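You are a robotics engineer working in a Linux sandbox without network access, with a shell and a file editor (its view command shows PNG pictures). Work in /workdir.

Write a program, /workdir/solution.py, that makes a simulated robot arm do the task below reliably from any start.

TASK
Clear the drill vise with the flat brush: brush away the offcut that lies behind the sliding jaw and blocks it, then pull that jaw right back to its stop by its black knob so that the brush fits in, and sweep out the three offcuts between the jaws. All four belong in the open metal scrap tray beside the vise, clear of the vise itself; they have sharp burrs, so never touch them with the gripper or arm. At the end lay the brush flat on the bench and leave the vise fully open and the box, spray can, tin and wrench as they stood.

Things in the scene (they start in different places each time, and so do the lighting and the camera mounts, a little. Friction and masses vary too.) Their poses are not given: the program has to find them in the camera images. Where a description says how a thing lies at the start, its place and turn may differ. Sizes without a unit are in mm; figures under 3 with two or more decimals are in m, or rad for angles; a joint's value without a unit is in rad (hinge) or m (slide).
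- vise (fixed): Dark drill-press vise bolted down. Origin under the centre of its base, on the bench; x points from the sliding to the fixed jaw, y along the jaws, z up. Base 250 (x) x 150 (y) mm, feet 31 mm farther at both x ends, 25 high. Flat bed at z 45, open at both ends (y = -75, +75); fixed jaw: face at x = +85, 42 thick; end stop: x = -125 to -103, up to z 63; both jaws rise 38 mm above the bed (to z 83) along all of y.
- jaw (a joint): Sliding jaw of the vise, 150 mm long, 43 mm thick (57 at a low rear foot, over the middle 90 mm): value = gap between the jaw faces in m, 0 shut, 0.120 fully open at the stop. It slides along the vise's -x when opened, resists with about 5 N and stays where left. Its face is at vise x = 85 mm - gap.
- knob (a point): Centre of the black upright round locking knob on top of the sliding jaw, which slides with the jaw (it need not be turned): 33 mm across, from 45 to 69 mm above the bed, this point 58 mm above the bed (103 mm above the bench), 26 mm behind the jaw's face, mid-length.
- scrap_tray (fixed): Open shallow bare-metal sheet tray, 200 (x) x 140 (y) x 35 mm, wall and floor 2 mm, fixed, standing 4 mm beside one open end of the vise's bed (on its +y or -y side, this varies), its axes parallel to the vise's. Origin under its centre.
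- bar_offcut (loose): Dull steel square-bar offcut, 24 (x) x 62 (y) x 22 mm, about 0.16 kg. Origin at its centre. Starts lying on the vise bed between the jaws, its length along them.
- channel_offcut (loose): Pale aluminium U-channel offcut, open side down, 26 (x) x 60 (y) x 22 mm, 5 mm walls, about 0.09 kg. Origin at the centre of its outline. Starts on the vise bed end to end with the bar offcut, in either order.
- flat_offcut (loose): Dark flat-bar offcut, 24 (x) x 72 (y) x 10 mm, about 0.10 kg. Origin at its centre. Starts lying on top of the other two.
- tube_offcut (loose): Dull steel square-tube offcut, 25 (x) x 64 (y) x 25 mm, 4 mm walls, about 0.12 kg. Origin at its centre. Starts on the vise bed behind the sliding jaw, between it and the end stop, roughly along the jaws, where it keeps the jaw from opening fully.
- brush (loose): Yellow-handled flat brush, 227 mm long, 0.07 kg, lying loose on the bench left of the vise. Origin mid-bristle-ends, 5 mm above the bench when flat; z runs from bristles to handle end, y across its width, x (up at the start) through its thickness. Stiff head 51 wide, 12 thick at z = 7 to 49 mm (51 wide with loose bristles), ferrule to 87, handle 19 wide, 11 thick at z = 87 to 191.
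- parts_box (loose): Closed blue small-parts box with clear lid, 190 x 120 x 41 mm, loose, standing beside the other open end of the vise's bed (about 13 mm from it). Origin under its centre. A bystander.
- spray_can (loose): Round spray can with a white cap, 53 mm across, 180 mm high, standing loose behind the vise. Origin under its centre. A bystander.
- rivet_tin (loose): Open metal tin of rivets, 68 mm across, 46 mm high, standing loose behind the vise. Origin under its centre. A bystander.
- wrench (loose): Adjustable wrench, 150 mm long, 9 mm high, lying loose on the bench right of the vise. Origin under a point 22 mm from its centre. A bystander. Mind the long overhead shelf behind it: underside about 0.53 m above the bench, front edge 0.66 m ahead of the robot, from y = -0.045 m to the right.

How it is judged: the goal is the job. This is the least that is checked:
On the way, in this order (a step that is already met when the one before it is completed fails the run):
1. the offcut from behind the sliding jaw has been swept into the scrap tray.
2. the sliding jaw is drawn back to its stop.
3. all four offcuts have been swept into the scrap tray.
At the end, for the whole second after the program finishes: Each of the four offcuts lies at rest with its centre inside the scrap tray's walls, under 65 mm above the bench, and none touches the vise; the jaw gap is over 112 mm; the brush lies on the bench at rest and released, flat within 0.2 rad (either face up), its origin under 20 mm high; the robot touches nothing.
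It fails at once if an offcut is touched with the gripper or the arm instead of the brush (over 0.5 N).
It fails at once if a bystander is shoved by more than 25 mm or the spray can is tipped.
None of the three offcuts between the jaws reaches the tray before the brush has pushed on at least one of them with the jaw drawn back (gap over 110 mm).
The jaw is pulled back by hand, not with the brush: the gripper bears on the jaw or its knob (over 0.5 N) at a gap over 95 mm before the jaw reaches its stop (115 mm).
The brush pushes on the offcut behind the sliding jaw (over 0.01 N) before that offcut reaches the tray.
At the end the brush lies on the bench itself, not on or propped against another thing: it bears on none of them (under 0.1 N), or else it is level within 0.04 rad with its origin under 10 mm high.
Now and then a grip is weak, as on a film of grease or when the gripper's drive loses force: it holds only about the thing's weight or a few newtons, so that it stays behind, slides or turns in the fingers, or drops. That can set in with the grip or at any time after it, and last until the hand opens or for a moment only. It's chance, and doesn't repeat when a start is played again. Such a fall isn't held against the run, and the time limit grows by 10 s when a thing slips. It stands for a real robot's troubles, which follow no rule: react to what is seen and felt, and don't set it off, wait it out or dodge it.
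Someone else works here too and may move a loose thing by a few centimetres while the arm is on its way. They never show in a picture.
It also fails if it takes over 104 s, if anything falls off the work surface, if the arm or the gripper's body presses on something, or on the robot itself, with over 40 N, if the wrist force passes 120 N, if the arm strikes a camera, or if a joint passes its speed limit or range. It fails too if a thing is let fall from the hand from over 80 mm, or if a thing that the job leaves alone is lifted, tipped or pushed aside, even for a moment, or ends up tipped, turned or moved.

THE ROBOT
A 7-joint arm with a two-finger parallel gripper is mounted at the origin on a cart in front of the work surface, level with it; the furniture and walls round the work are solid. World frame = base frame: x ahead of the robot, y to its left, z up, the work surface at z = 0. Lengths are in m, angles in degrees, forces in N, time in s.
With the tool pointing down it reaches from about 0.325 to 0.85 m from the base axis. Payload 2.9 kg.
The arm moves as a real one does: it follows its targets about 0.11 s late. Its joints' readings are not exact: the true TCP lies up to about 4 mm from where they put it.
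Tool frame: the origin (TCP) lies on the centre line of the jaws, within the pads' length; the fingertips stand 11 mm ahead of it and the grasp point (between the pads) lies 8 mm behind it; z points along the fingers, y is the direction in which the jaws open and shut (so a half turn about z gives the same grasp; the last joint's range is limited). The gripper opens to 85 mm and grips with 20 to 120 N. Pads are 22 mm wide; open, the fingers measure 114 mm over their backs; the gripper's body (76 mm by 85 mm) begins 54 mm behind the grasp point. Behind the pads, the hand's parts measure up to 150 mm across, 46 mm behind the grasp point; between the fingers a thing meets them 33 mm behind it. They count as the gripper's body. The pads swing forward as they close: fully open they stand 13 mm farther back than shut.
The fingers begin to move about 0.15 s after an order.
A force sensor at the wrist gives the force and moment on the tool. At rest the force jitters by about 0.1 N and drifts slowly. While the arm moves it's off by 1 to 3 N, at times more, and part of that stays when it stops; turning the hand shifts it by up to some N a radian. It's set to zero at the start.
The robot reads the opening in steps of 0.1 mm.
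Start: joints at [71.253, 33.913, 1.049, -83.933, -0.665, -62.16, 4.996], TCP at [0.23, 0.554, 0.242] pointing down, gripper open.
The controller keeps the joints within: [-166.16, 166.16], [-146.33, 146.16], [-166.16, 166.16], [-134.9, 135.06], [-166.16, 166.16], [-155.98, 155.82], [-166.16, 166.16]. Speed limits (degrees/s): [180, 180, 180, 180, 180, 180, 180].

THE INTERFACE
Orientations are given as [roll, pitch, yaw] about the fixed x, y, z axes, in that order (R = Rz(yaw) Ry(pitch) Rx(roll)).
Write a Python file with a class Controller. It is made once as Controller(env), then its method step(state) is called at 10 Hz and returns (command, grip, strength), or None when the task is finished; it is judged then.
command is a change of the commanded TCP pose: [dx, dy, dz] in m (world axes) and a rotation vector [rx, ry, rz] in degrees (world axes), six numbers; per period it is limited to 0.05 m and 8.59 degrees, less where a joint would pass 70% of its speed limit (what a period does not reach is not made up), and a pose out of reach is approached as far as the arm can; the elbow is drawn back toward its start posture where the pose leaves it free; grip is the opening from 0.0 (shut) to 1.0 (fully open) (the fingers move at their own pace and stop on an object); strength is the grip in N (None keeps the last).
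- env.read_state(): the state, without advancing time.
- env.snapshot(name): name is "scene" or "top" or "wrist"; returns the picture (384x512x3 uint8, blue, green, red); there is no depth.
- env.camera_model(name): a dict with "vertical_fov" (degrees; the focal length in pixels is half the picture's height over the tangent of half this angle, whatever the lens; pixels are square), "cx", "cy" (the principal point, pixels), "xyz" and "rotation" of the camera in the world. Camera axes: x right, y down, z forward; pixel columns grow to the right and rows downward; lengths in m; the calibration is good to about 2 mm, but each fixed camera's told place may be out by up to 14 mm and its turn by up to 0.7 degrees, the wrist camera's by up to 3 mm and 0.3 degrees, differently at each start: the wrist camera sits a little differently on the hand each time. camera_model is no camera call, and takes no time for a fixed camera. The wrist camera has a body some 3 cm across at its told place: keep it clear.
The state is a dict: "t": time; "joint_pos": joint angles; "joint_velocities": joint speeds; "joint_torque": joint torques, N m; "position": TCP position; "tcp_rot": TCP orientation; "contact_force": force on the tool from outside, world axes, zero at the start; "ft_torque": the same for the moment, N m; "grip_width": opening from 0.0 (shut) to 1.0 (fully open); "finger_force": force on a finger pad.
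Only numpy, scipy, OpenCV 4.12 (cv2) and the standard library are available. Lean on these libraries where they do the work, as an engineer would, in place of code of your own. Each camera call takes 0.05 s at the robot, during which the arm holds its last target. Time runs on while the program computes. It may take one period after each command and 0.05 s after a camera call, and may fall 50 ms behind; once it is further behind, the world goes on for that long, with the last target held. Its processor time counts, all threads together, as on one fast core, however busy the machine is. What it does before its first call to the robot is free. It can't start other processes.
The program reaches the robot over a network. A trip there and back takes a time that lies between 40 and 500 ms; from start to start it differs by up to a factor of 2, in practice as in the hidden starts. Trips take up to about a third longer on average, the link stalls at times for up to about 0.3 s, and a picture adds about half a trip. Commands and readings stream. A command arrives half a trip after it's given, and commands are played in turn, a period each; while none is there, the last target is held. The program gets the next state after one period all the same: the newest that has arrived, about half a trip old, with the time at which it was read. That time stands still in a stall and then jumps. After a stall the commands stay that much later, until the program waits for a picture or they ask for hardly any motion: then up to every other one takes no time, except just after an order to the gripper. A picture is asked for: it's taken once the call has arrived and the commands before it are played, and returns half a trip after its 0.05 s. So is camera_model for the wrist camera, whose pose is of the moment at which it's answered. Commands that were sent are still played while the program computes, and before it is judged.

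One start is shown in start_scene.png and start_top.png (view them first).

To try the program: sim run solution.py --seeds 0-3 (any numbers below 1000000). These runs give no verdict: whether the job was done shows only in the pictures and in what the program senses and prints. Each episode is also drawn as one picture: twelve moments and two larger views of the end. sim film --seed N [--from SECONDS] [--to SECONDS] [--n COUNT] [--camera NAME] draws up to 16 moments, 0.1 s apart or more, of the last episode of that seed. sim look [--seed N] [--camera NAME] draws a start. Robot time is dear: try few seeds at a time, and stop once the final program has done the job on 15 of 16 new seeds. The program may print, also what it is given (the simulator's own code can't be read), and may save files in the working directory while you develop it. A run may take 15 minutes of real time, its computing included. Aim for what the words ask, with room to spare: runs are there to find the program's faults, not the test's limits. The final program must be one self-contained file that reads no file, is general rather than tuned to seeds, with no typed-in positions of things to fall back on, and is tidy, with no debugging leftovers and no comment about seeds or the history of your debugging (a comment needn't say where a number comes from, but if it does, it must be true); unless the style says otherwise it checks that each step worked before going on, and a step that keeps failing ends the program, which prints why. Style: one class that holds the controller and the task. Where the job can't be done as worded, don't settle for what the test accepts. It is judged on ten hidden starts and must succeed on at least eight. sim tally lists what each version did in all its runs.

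View /workdir/start_scene.png

View /workdir/start_top.png

```bash
cd /workdir; ls -la; sim --help; sim run --help; sim look --help; sim film --help; nproc; python3 -c "import cv2,scipy,numpy;print(cv2.__version__,scipy.__version__,numpy.__version__)"
```

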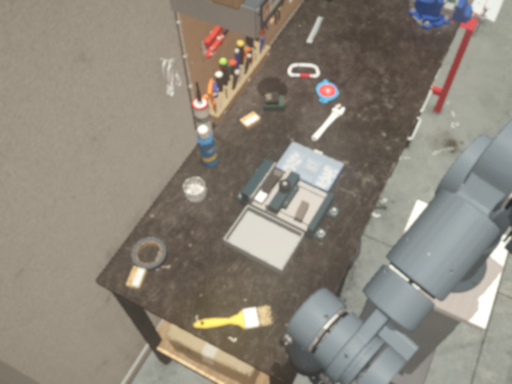

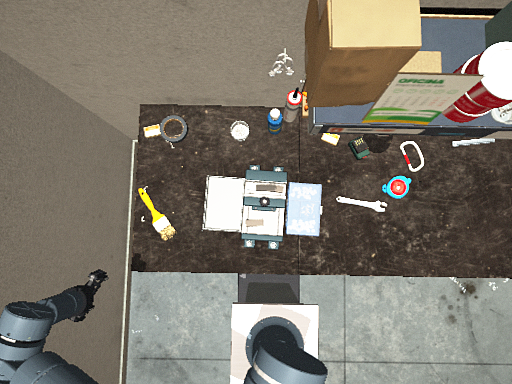

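```text
total 604
drwxr-xr-x  3 agent agent   4096 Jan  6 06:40 .
drwxr-xr-x 23 root  root    4096 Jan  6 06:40 ..
drwxr-xr-x  2 agent agent   4096 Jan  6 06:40 pics
-rw-r--r--  1 agent agent 244059 Jan  1  1970 start_scene.png
-rw-r--r--  1 agent agent 360440 Jan  1  1970 start_top.png
usage: sim [-h] {run,look,film,tally} ...

positional arguments:
  {run,look,film,tally}

options:
  -h, --help            show this help message and exit
usage: sim run [-h] [--seeds SEEDS] [--film] program

positional arguments:
  program

options:
  -h, --help     show this help message and exit
  --seeds SEEDS
  --film
usage: sim look [-h] [--seed SEED] [--camera CAMERA]

options:
  -h, --help       show this help message and exit
  --seed SEED
  --camera CAMERA
usage: sim film [-h] [--seed SEED] [--from START] [--to STOP] [--n N]
                [--camera CAMERA]

options:
  -h, --help       show this help message and exit
  --seed SEED
  --from START
  --to STOP
  --n N
  --camera CAMERA
4
4.12.0 1.16.1 2.3.5
```

```bash
cd /workdir; ls pics; for s in 0 1 2 3; do sim look --seed $s --camera top; done; sim look --seed 0 --camera wrist;  sim look --seed 0; ls pics; sim tally
```

```text
picture: /workdir/pics/look_1.png
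picture: /workdir/pics/look_2.png
picture: /workdir/pics/look_3.png
picture: /workdir/pics/look_4.png
picture: /workdir/pics/look_5.png
picture: /workdir/pics/look_6.png
look_1.png
look_2.png
look_3.png
look_4.png
look_5.png
look_6.png
no runs yet
```

```bash
cd /workdir; python3 -c "
import cv2,numpy as np
im=[cv2.imread(f'pics/look_{i}.png') for i in range(1,7)]
print([i.shape for i in im])
cv2.imwrite('m.png',np.vstack([np.hstack([cv2.resize(i[80:290,110:400],None,fx=3,fy=3,interpolation=cv2.INTER_CUBIC) for i in im[k:k+2]]) for k in (0,2)]))
"
```

View /workdir/m.png

View /workdir/pics/look_5.png

View /workdir/pics/look_6.png

```text
[(384, 512, 3), (384, 512, 3), (384, 512, 3), (384, 512, 3), (384, 512, 3), (384, 512, 3)]
```

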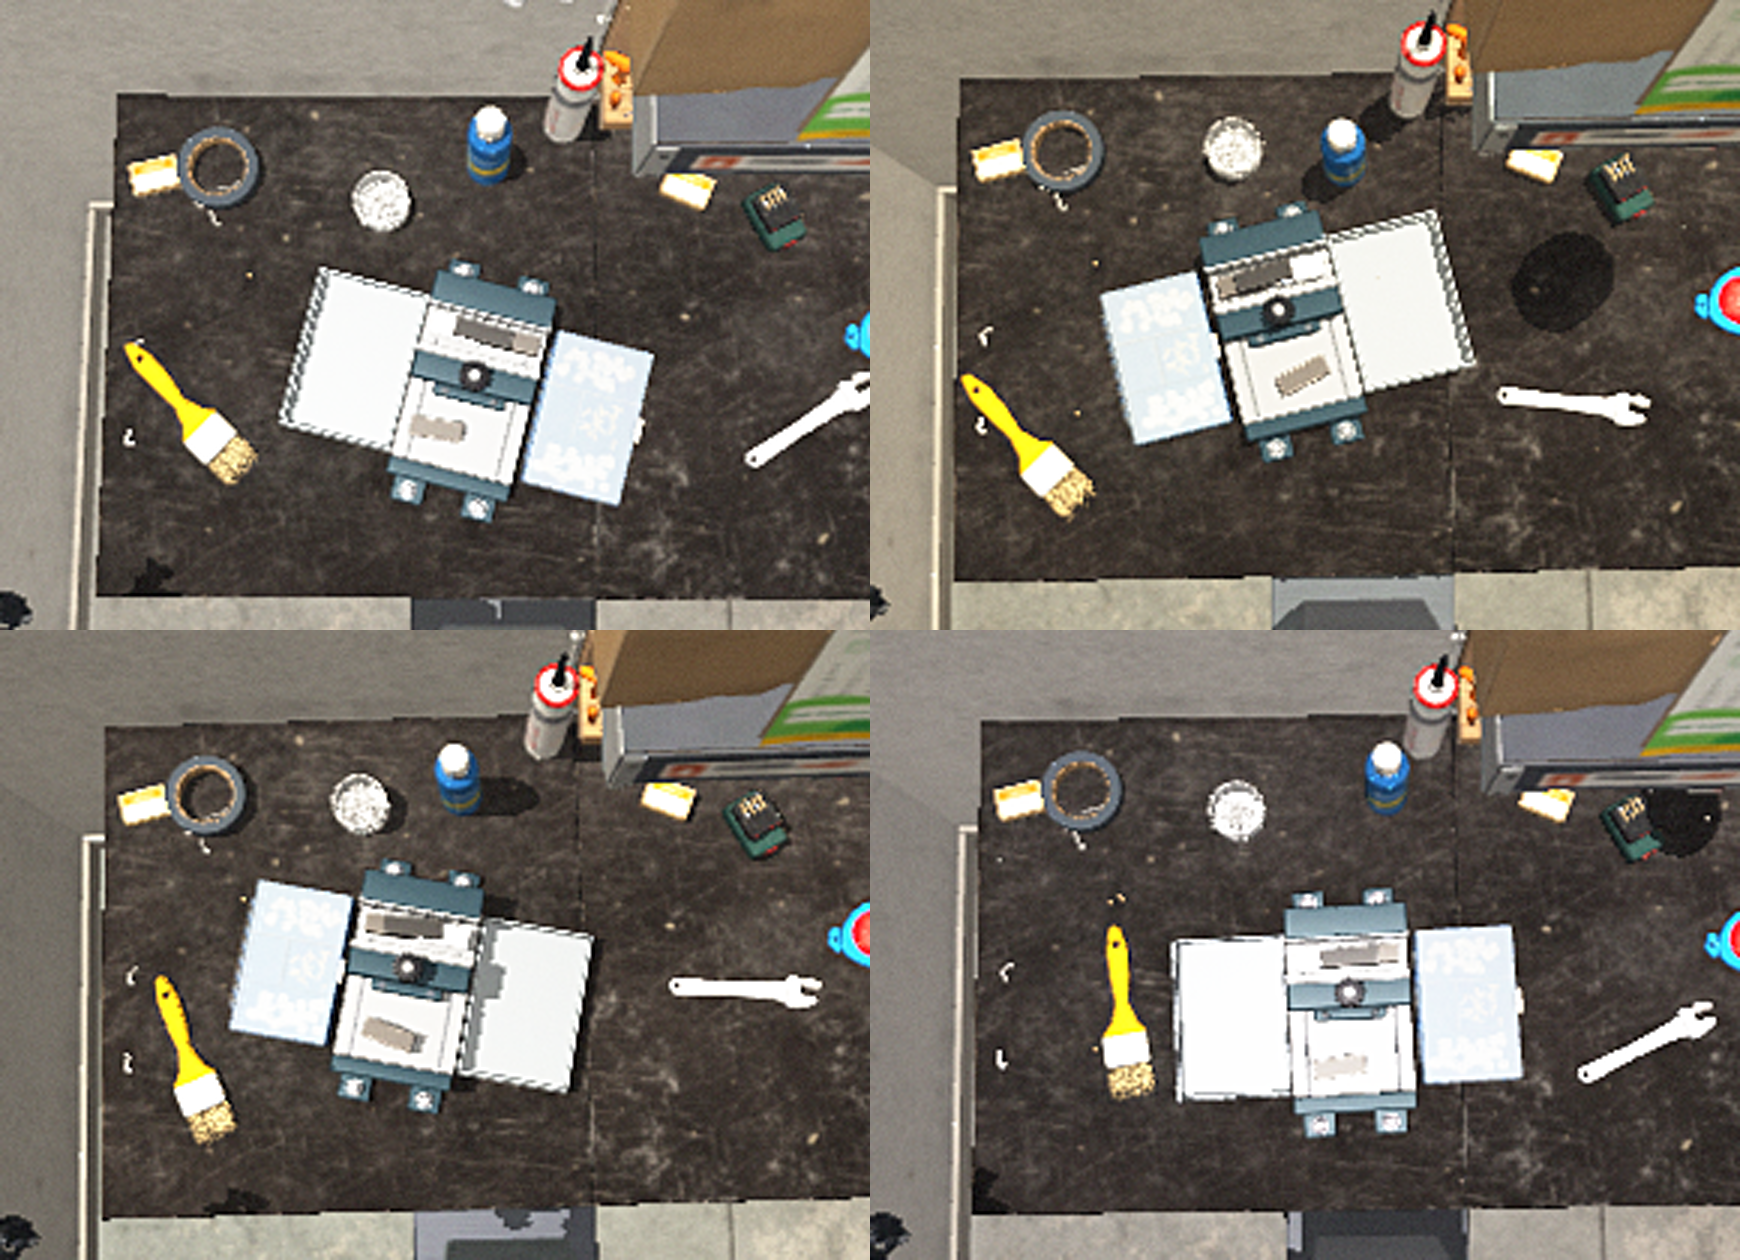

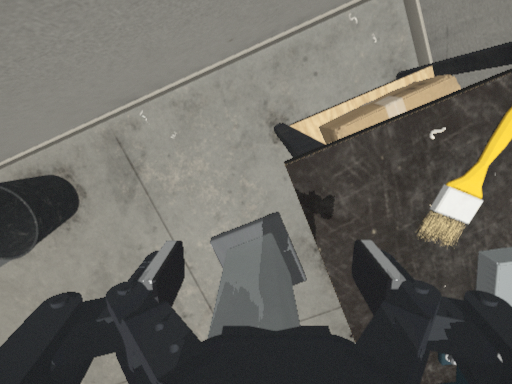

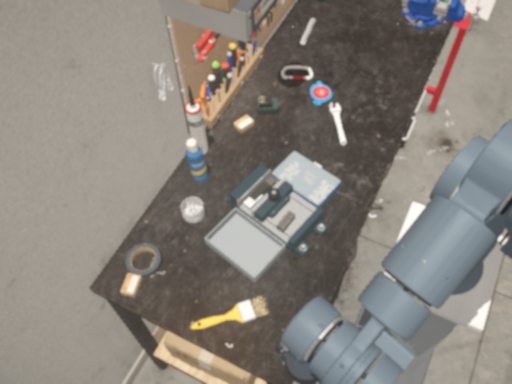

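```bash
cd /workdir; mkdir -p d; cat > probe.py <<'E'
import numpy as np, cv2, pickle, time
from scipy.spatial.transform import Rotation as Ro
np.set_printoptions(precision=4,suppress=True,linewidth=160)
class Controller:
    def __init__(s,env):
        s.env=env; s.g=s.run(); s.log=[]; s.shots=[]; s.grip=1.0
    def step(s,st):
        s.st=st; s.log.append(st)
        try: return next(s.g)
        except StopIteration:
            pickle.dump((s.log,s.shots),open('d/probe_%d.pkl'%int(time.time()*1000),'wb')); return None
    def shot(s,n):
        im=s.env.snapshot(n); c=s.env.camera_model(n); st=s.env.read_state(); s.shots.append((n,im,c,st)); print(n,st['t'],c,st['position'],st['tcp_rot'],st['joint_pos'])
    def move(s,p,R,T):
        n=int(T*10); p0=s.p.copy(); R0=s.R; rv=(R*R0.inv()).as_rotvec()
        for i in range(1,n+1):
            u=i/n; u=u*u*(3-2*u)
            pn=p0+(np.array(p)-p0)*u; Rn=Ro.from_rotvec(rv*u)*R0
            c=np.r_[pn-s.p,(Rn*s.R.inv()).as_rotvec(degrees=True)]; s.p,s.R=pn,Rn
            yield c,s.grip,None
        for i in range(8): yield np.zeros(6),s.grip,None
        print('err',s.st['t'],np.array(s.st['position'])-s.p,(Ro.from_euler('xyz',s.st['tcp_rot'],degrees=True)*s.R.inv()).as_rotvec(degrees=True),s.st['contact_force'])
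    def run(s):
        print(s.st)
        s.p=np.array(s.st['position']); s.R=Ro.from_euler('xyz',s.st['tcp_rot'],degrees=True)
        s.shot('top'); s.shot('scene'); s.shot('wrist')
        R0=s.R
        y0=s.st['tcp_rot'][2]
        def D(yaw,tilt=0): return Ro.from_euler('z',yaw,degrees=True)*Ro.from_euler('x',180,degrees=True)*Ro.from_euler('y',tilt,degrees=True)
        c=s.shots[-1][2]; off=R0.inv().apply(np.array(c['xyz'])-s.p); print('cam in tool',off)
        k=0 if off[0]>0 else 180
        yield from s.move([0.45,0.36,0.2],D(y0-30),2); s.shot('wrist')
        yield from s.move([0.45,0.1,0.25],D(k),2.5); s.shot('wrist'); s.shot('top')
        yield from s.move([0.45,0.1,0.17],D(k),1); s.shot('wrist')
        yield from s.move([0.48,0.1,0.25],D(k+90),2); s.shot('wrist')
E
sim run probe.py --seeds 0
```

```text
seed 0: ran (15.56 s)
  peaks (forces smoothed over 0.04 s; joint_speed as a share of its limit): {'wrist_N': 1.02, 'joint_speed': 0.34}
  printed:
    {'t': 0.0, 'joint_pos': array([ 71.2537,  33.9198,   1.1432, -84.2988,  -0.6019, -62.1596,   4.9968]), 'joint_velocities': array([-0.3617, -0.0891, -0.2721, -0.0016, -0.0058,  0.1195, -0.0067]), 'joint_torque': array([  -0.0032, -126.9526,   -6.9925,   22.6235,   -1.7817,   -0.1088,    0.0035]), 'position': array([0.228 , 0.5515, 0.2399]), 'tcp_rot': array([-179.9252,    0.379 ,   67.4901]), 'contact_force': array([0., 0., 0.]), 'ft_torque': array([-0.0033, -0.0022, -0.005 ]), 'finger_force': 0.0, 'grip_width': 1.0001170960187353}
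    top 0.2167 {'vertical_fov': 55.276532511278425, 'cx': 261.21814631177966, 'cy': 187.7153964865416, 'xyz': array([0.4532, 0.0982, 1.3973]), 'rotation': array([-173.6089,   -0.0695,  -90.1736])} [0.2281 0.5514 0.2399] [-179.9282    0.3748   67.4813] [ 71.2479  33.9148   1.1386 -84.3001  -0.6026 -62.1594   4.9962]
    scene 0.5583 {'vertical_fov': 41.53232764211042, 'cx': 262.9108747298255, 'cy': 190.87449316981684, 'xyz': array([0.1748, 0.8023, 1.3882]), 'rotation': array([-147.6807,    0.7109, -153.8203])} [0.2281 0.5515 0.2399] [-179.9264    0.3736   67.4881] [ 71.2521  33.9134   1.1415 -84.3003  -0.6025 -62.1592   4.996 ]
    wrist 1.0333 {'vertical_fov': 68.4808968390213, 'cx': 259.22971000659663, 'cy': 191.09259400034077, 'xyz': array([0.2521, 0.6172, 0.3707]), 'rotation': array([163.8546,   0.0812, -22.5213])} [0.228  0.5515 0.2399] [-179.9243    0.3731   67.4904] [ 71.2536  33.9138   1.1429 -84.2994  -0.6012 -62.159    4.9956]
    cam in tool [ 0.069  -0.0031 -0.1312]
    err 3.8333 [0.0034 0.0039 0.001 ] [ 0.1806 -0.3333 -0.0788] [ 0.5867 -0.4053  0.0072]
    wrist 4.3583 {'vertical_fov': 68.4808968390213, 'cx': 259.22971000659663, 'cy': 191.09259400034077, 'xyz': array([0.5045, 0.4067, 0.3342]), 'rotation': array([164.6163,  -0.0679, -52.5836])} [0.4524 0.3627 0.2025] [179.926   -0.3871  37.4279] [ 46.4104  35.9386  -4.7158 -88.5014   3.2319 -55.3157   3.3385]
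    err 7.6667 [0.0017 0.0024 0.0024] [-0.0688 -0.3086 -0.1165] [ 1.3032 -1.0486 -0.2859]
    wrist 8.1917 {'vertical_fov': 68.4808968390213, 'cx': 259.22971000659663, 'cy': 191.09259400034077, 'xyz': array([0.5199, 0.1057, 0.384 ]), 'rotation': array([164.495 ,  -0.0907, -90.0765])} [0.4515 0.1024 0.2525] [179.9029  -0.2666  -0.0637] [  28.7723   23.8392  -13.4735 -102.0915    6.4268  -54.5966   12.7622]
    top 8.4917 {'vertical_fov': 55.276532511278425, 'cx': 261.21814631177966, 'cy': 187.7153964865416, 'xyz': array([0.4532, 0.0982, 1.3973]), 'rotation': array([-173.6089,   -0.0695,  -90.1736])} [0.4515 0.1024 0.2525] [179.9     -0.2664  -0.0626] [  28.7721   23.8392  -13.4732 -102.0923    6.4234  -54.5966   12.7631]
    err 10.2917 [0.0011 0.0034 0.0007] [ 0.0338 -0.1766 -0.2019] [ 1.212  -1.4029  0.1939]
    wrist 10.8333 {'vertical_fov': 68.4808968390213, 'cx': 259.22971000659663, 'cy': 191.09259400034077, 'xyz': array([0.5203, 0.1059, 0.3037]), 'rotation': array([164.5759,  -0.0697, -90.0759])} [0.4521 0.1026 0.1721] [179.9241  -0.3475  -0.0648] [  26.1993   29.6997  -10.2446 -107.88      7.2009  -42.7308   12.0662]
    err 13.6333 [0.0025 0.0024 0.0032] [ 0.3722 -0.2043 -0.0183] [-0.7932  0.0408 -0.1383]
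    wrist 14.175 {'vertical_fov': 68.4808968390213, 'cx': 259.22971000659663, 'cy': 191.09259400034077, 'xyz': array([0.4789, 0.1709, 0.384 ]), 'rotation': array([164.6024,  -0.0712,  -0.0457])} [0.4822 0.1027 0.2523] [179.924   -0.374   89.9649] [  14.8919   21.48      3.104  -102.9225   -0.9754  -55.4431  -71.6345]
seed 0 drawn, picture: /workdir/pics/film_1_0.png
1 run
```

```bash
cd /workdir; python3 -c "
import cv2,numpy as np,pickle,glob
log,sh=pickle.load(open(sorted(glob.glob('d/probe*'))[-1],'rb'))
im=[s[1] for s in sh[3:]]; im=[im[0],im[1],im[3],im[4]]
cv2.imwrite('m.png',np.vstack([np.hstack([cv2.resize(i,None,fx=1.8,fy=1.8,interpolation=cv2.INTER_CUBIC) for i in im[k:k+2]]) for k in (0,2)]))
np.set_printoptions(precision=4,suppress=True,linewidth=160)
for s in log[:70]: print(round(s['t'],2),s['position'],s['contact_force'],s['ft_torque'])
"
```

View /workdir/m.png

View /workdir/pics/film_1_0.png

```text
0.0 [0.228  0.5515 0.2399] [0. 0. 0.] [-0.0033 -0.0022 -0.005 ]
1.12 [0.2281 0.5515 0.2399] [-0.0506  0.0128 -0.0144] [ 0.0038 -0.0029  0.0072]
1.22 [0.228  0.5515 0.2399] [ 0.0011 -0.0574 -0.0699] [-0.018  -0.017   0.0014]
1.33 [0.228  0.5515 0.2399] [-0.0432 -0.0595  0.0643] [-0.0081 -0.0138 -0.0029]
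1.44 [0.2284 0.5513 0.24  ] [-1.0534  0.3073 -0.4189] [ 0.0489  0.0836 -0.0087]
1.52 [0.2331 0.5492 0.2412] [-0.4766  0.8173  0.0976] [ 0.0061  0.0565 -0.0112]
1.63 [0.2439 0.5425 0.2406] [-0.154   0.5424  0.8354] [ 0.0359  0.0298 -0.0132]
1.74 [0.2556 0.5319 0.2381] [0.0467 0.5143 0.1408] [ 0.0072  0.0111 -0.0001]
1.83 [0.267  0.5223 0.2359] [-0.1553  0.4477 -0.045 ] [ 0.0237  0.0186 -0.0111]
1.93 [0.2788 0.5122 0.234 ] [ 1.6463 -0.2468  0.0017] [-0.0448 -0.0469 -0.0172]
2.03 [0.2911 0.5019 0.2315] [0.2437 1.1304 0.2329] [0.0456 0.0566 0.0015]
2.1 [0.3017 0.4927 0.2296] [-0.1722  0.2104  0.6308] [ 0.0072  0.015  -0.0007]
2.21 [0.3197 0.4773 0.2275] [-1.1847 -0.1284  0.1267] [-0.0012  0.0079  0.0001]
2.31 [0.3364 0.4635 0.226 ] [0.0626 0.8772 0.8906] [-0.0258 -0.0093 -0.    ]
2.44 [0.3589 0.445  0.2251] [ 0.2529  0.7015 -0.8207] [-0.02    0.0125  0.0084]
2.51 [0.3701 0.4359 0.2244] [-0.281  -0.7001 -0.3302] [-0.017  -0.0037 -0.0054]
2.63 [0.3897 0.4187 0.2207] [ 0.5665 -0.2829  0.0255] [-0.0107 -0.0241  0.0029]
2.73 [0.4037 0.4049 0.2171] [ 1.2582  0.4306 -1.2015] [-0.0427 -0.0121  0.0107]
2.84 [0.4166 0.3907 0.2124] [ 0.769  -0.4659  0.4426] [-0.034  -0.0369 -0.004 ]
2.92 [0.4246 0.3809 0.2076] [ 1.2149 -1.0202 -0.7562] [-0.0657  0.0014 -0.0021]
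3.02 [0.4354 0.3736 0.2048] [ 0.7436 -1.1047  0.8703] [-0.0207 -0.0462  0.0043]
3.11 [0.4427 0.3688 0.2035] [ 1.4498  0.3987 -0.1638] [-0.0136 -0.0357  0.004 ]
3.24 [0.4502 0.3628 0.2025] [ 1.1796 -0.6659  0.1408] [-0.0213 -0.0405  0.0115]
3.34 [0.4524 0.3607 0.2026] [ 0.7497 -0.5997 -0.0462] [-0.0339 -0.011  -0.0037]
3.43 [0.4529 0.3604 0.2024] [ 0.6332 -0.6802  0.3441] [-0.0512 -0.0351 -0.0132]
3.53 [0.4518 0.3628 0.2017] [ 0.3987  0.2792 -0.4773] [ 0.0163  0.0221 -0.0015]
3.62 [0.4523 0.3634 0.2015] [ 0.4392 -0.1839 -0.2403] [-0.0063 -0.0097 -0.0138]
3.74 [0.453  0.3636 0.2012] [ 0.4093 -0.3936 -0.1472] [-0.0131 -0.0145 -0.0157]
3.83 [0.4534 0.3639 0.201 ] [ 0.5867 -0.4053  0.0072] [-0.0124 -0.0071 -0.0008]
4.44 [0.4523 0.3626 0.2024] [ 0.7453 -0.2221 -0.2447] [-0.0137 -0.0133 -0.0188]
4.57 [0.4522 0.3625 0.2024] [ 0.7457 -0.2008 -0.1428] [-0.0014 -0.0108  0.0052]
4.67 [0.4519 0.3623 0.2021] [ 0.5833 -0.0884 -0.2906] [ 0.0068 -0.0098  0.0069]
4.77 [0.4521 0.3609 0.2022] [ 0.463  -0.4677 -0.2067] [-0.0037 -0.0312 -0.0159]
4.88 [0.4519 0.3575 0.2033] [ 0.658  -0.3959 -0.1095] [ 0.0002 -0.0152 -0.0083]
4.97 [0.4514 0.3538 0.2042] [0.7945 0.1825 0.1875] [ 0.0106 -0.0001 -0.0084]
5.06 [0.4518 0.3468 0.2056] [ 0.4483 -0.1422 -0.6363] [ 0.0421 -0.0026 -0.022 ]
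5.17 [0.4526 0.334  0.2081] [ 0.3923 -1.5135 -0.5756] [-0.0162 -0.0052 -0.0063]
5.25 [0.4527 0.3261 0.2098] [ 0.7674 -1.8653  0.3593] [-0.0388 -0.0138 -0.0072]
5.36 [0.4524 0.3152 0.2119] [0.6217 0.3286 0.187 ] [ 0.0205 -0.0003  0.    ]
5.47 [0.4524 0.3008 0.2144] [ 0.3009 -0.4125  0.0029] [-0.0106 -0.0081 -0.0079]
5.57 [0.4524 0.2867 0.2173] [ 0.3687 -0.9254  0.5729] [-0.018  -0.0328 -0.0119]
5.67 [0.4524 0.2709 0.2204] [ 1.4849 -0.3488  0.5938] [-0.0248 -0.0142 -0.0045]
5.77 [0.4524 0.257  0.2231] [ 1.4797 -1.0102  0.2217] [-0.0163 -0.0187 -0.007 ]
5.88 [0.4524 0.2402 0.2263] [ 1.2819 -1.1806  0.6654] [-0.039  -0.0311 -0.0159]
5.97 [0.4524 0.2247 0.2292] [ 1.3581 -1.1131  0.6227] [-0.0191 -0.0098 -0.0045]
6.07 [0.4524 0.2105 0.2319] [ 0.9157 -0.017   0.4703] [-0.0331 -0.0181 -0.0153]
6.17 [0.4528 0.1942 0.2351] [ 0.4258 -1.0432  1.1316] [-0.0352 -0.0209 -0.0013]
6.27 [0.4532 0.1809 0.2376] [ 0.0232 -1.371   0.0665] [-0.0306 -0.0123 -0.004 ]
6.33 [0.4536 0.1716 0.2394] [ 0.3249 -1.3572  0.8165] [-0.043  -0.0283 -0.0108]
6.47 [0.4546 0.1531 0.243 ] [ 0.5162 -0.8915  0.2606] [-0.0324 -0.026  -0.0047]
6.57 [0.4551 0.1421 0.2451] [ 0.6678 -1.7375 -0.2136] [-0.048  -0.0577 -0.0132]
6.66 [0.4536 0.1318 0.247 ] [ 1.9536 -1.0712  0.0761] [-0.0507 -0.0116 -0.0164]
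6.78 [0.4532 0.1208 0.249 ] [ 0.8696 -1.4362 -0.1564] [-0.0451 -0.0209 -0.0117]
6.88 [0.4528 0.1133 0.2504] [ 1.3539 -1.316   0.7282] [-0.048  -0.0147 -0.0019]
6.97 [0.4525 0.1079 0.2514] [ 1.1224 -1.267   0.3546] [-0.0627 -0.0292 -0.0057]
7.07 [0.4523 0.1045 0.2521] [ 0.9264 -1.2348  0.2455] [-0.0642 -0.0354 -0.0172]
7.15 [0.4521 0.1024 0.2525] [ 1.2172 -0.7902  0.3841] [-0.0421 -0.0134 -0.0002]
7.27 [0.4517 0.1009 0.2527] [ 0.8428 -1.2048 -0.0506] [-0.076  -0.0183 -0.0199]
7.37 [0.4518 0.1017 0.2525] [ 1.2638 -0.8484 -0.1049] [-0.0278 -0.0355 -0.0033]
7.45 [0.4518 0.1023 0.2524] [ 1.2569 -0.9236  0.0302] [-0.0472 -0.0358 -0.0164]
7.57 [0.4517 0.1024 0.2524] [ 1.3268 -1.1114  0.0092] [-0.0317 -0.0457 -0.0319]
7.67 [0.4517 0.1024 0.2524] [ 1.3032 -1.0486 -0.2859] [-0.0426 -0.0386 -0.0271]
8.6 [0.4515 0.1024 0.2525] [ 1.3318 -1.0604  0.0369] [-0.0259 -0.0476 -0.0129]
8.69 [0.4515 0.1024 0.2525] [ 1.2937 -1.0272 -0.0179] [-0.0365 -0.0344 -0.0258]
8.81 [0.4513 0.1027 0.2521] [ 1.3075 -0.9661  0.28  ] [-0.0408 -0.0291 -0.0076]
8.87 [0.4517 0.103  0.2509] [ 0.9416 -0.9679 -0.1263] [-0.0331 -0.0308 -0.0215]
8.99 [0.4532 0.1031 0.247 ] [ 0.9133 -1.6252  1.614 ] [-0.0506 -0.0322 -0.0147]
9.11 [0.4537 0.1022 0.2357] [ 0.5748 -1.3138  0.4728] [-0.0461 -0.0333 -0.0267]
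9.2 [0.4534 0.1012 0.2235] [ 1.3671 -1.9928 -0.1223] [-0.0585 -0.0428 -0.0093]
9.28 [0.4525 0.1015 0.2123] [ 1.1729 -1.2916 -0.2266] [-0.0417 -0.0128 -0.0092]
```

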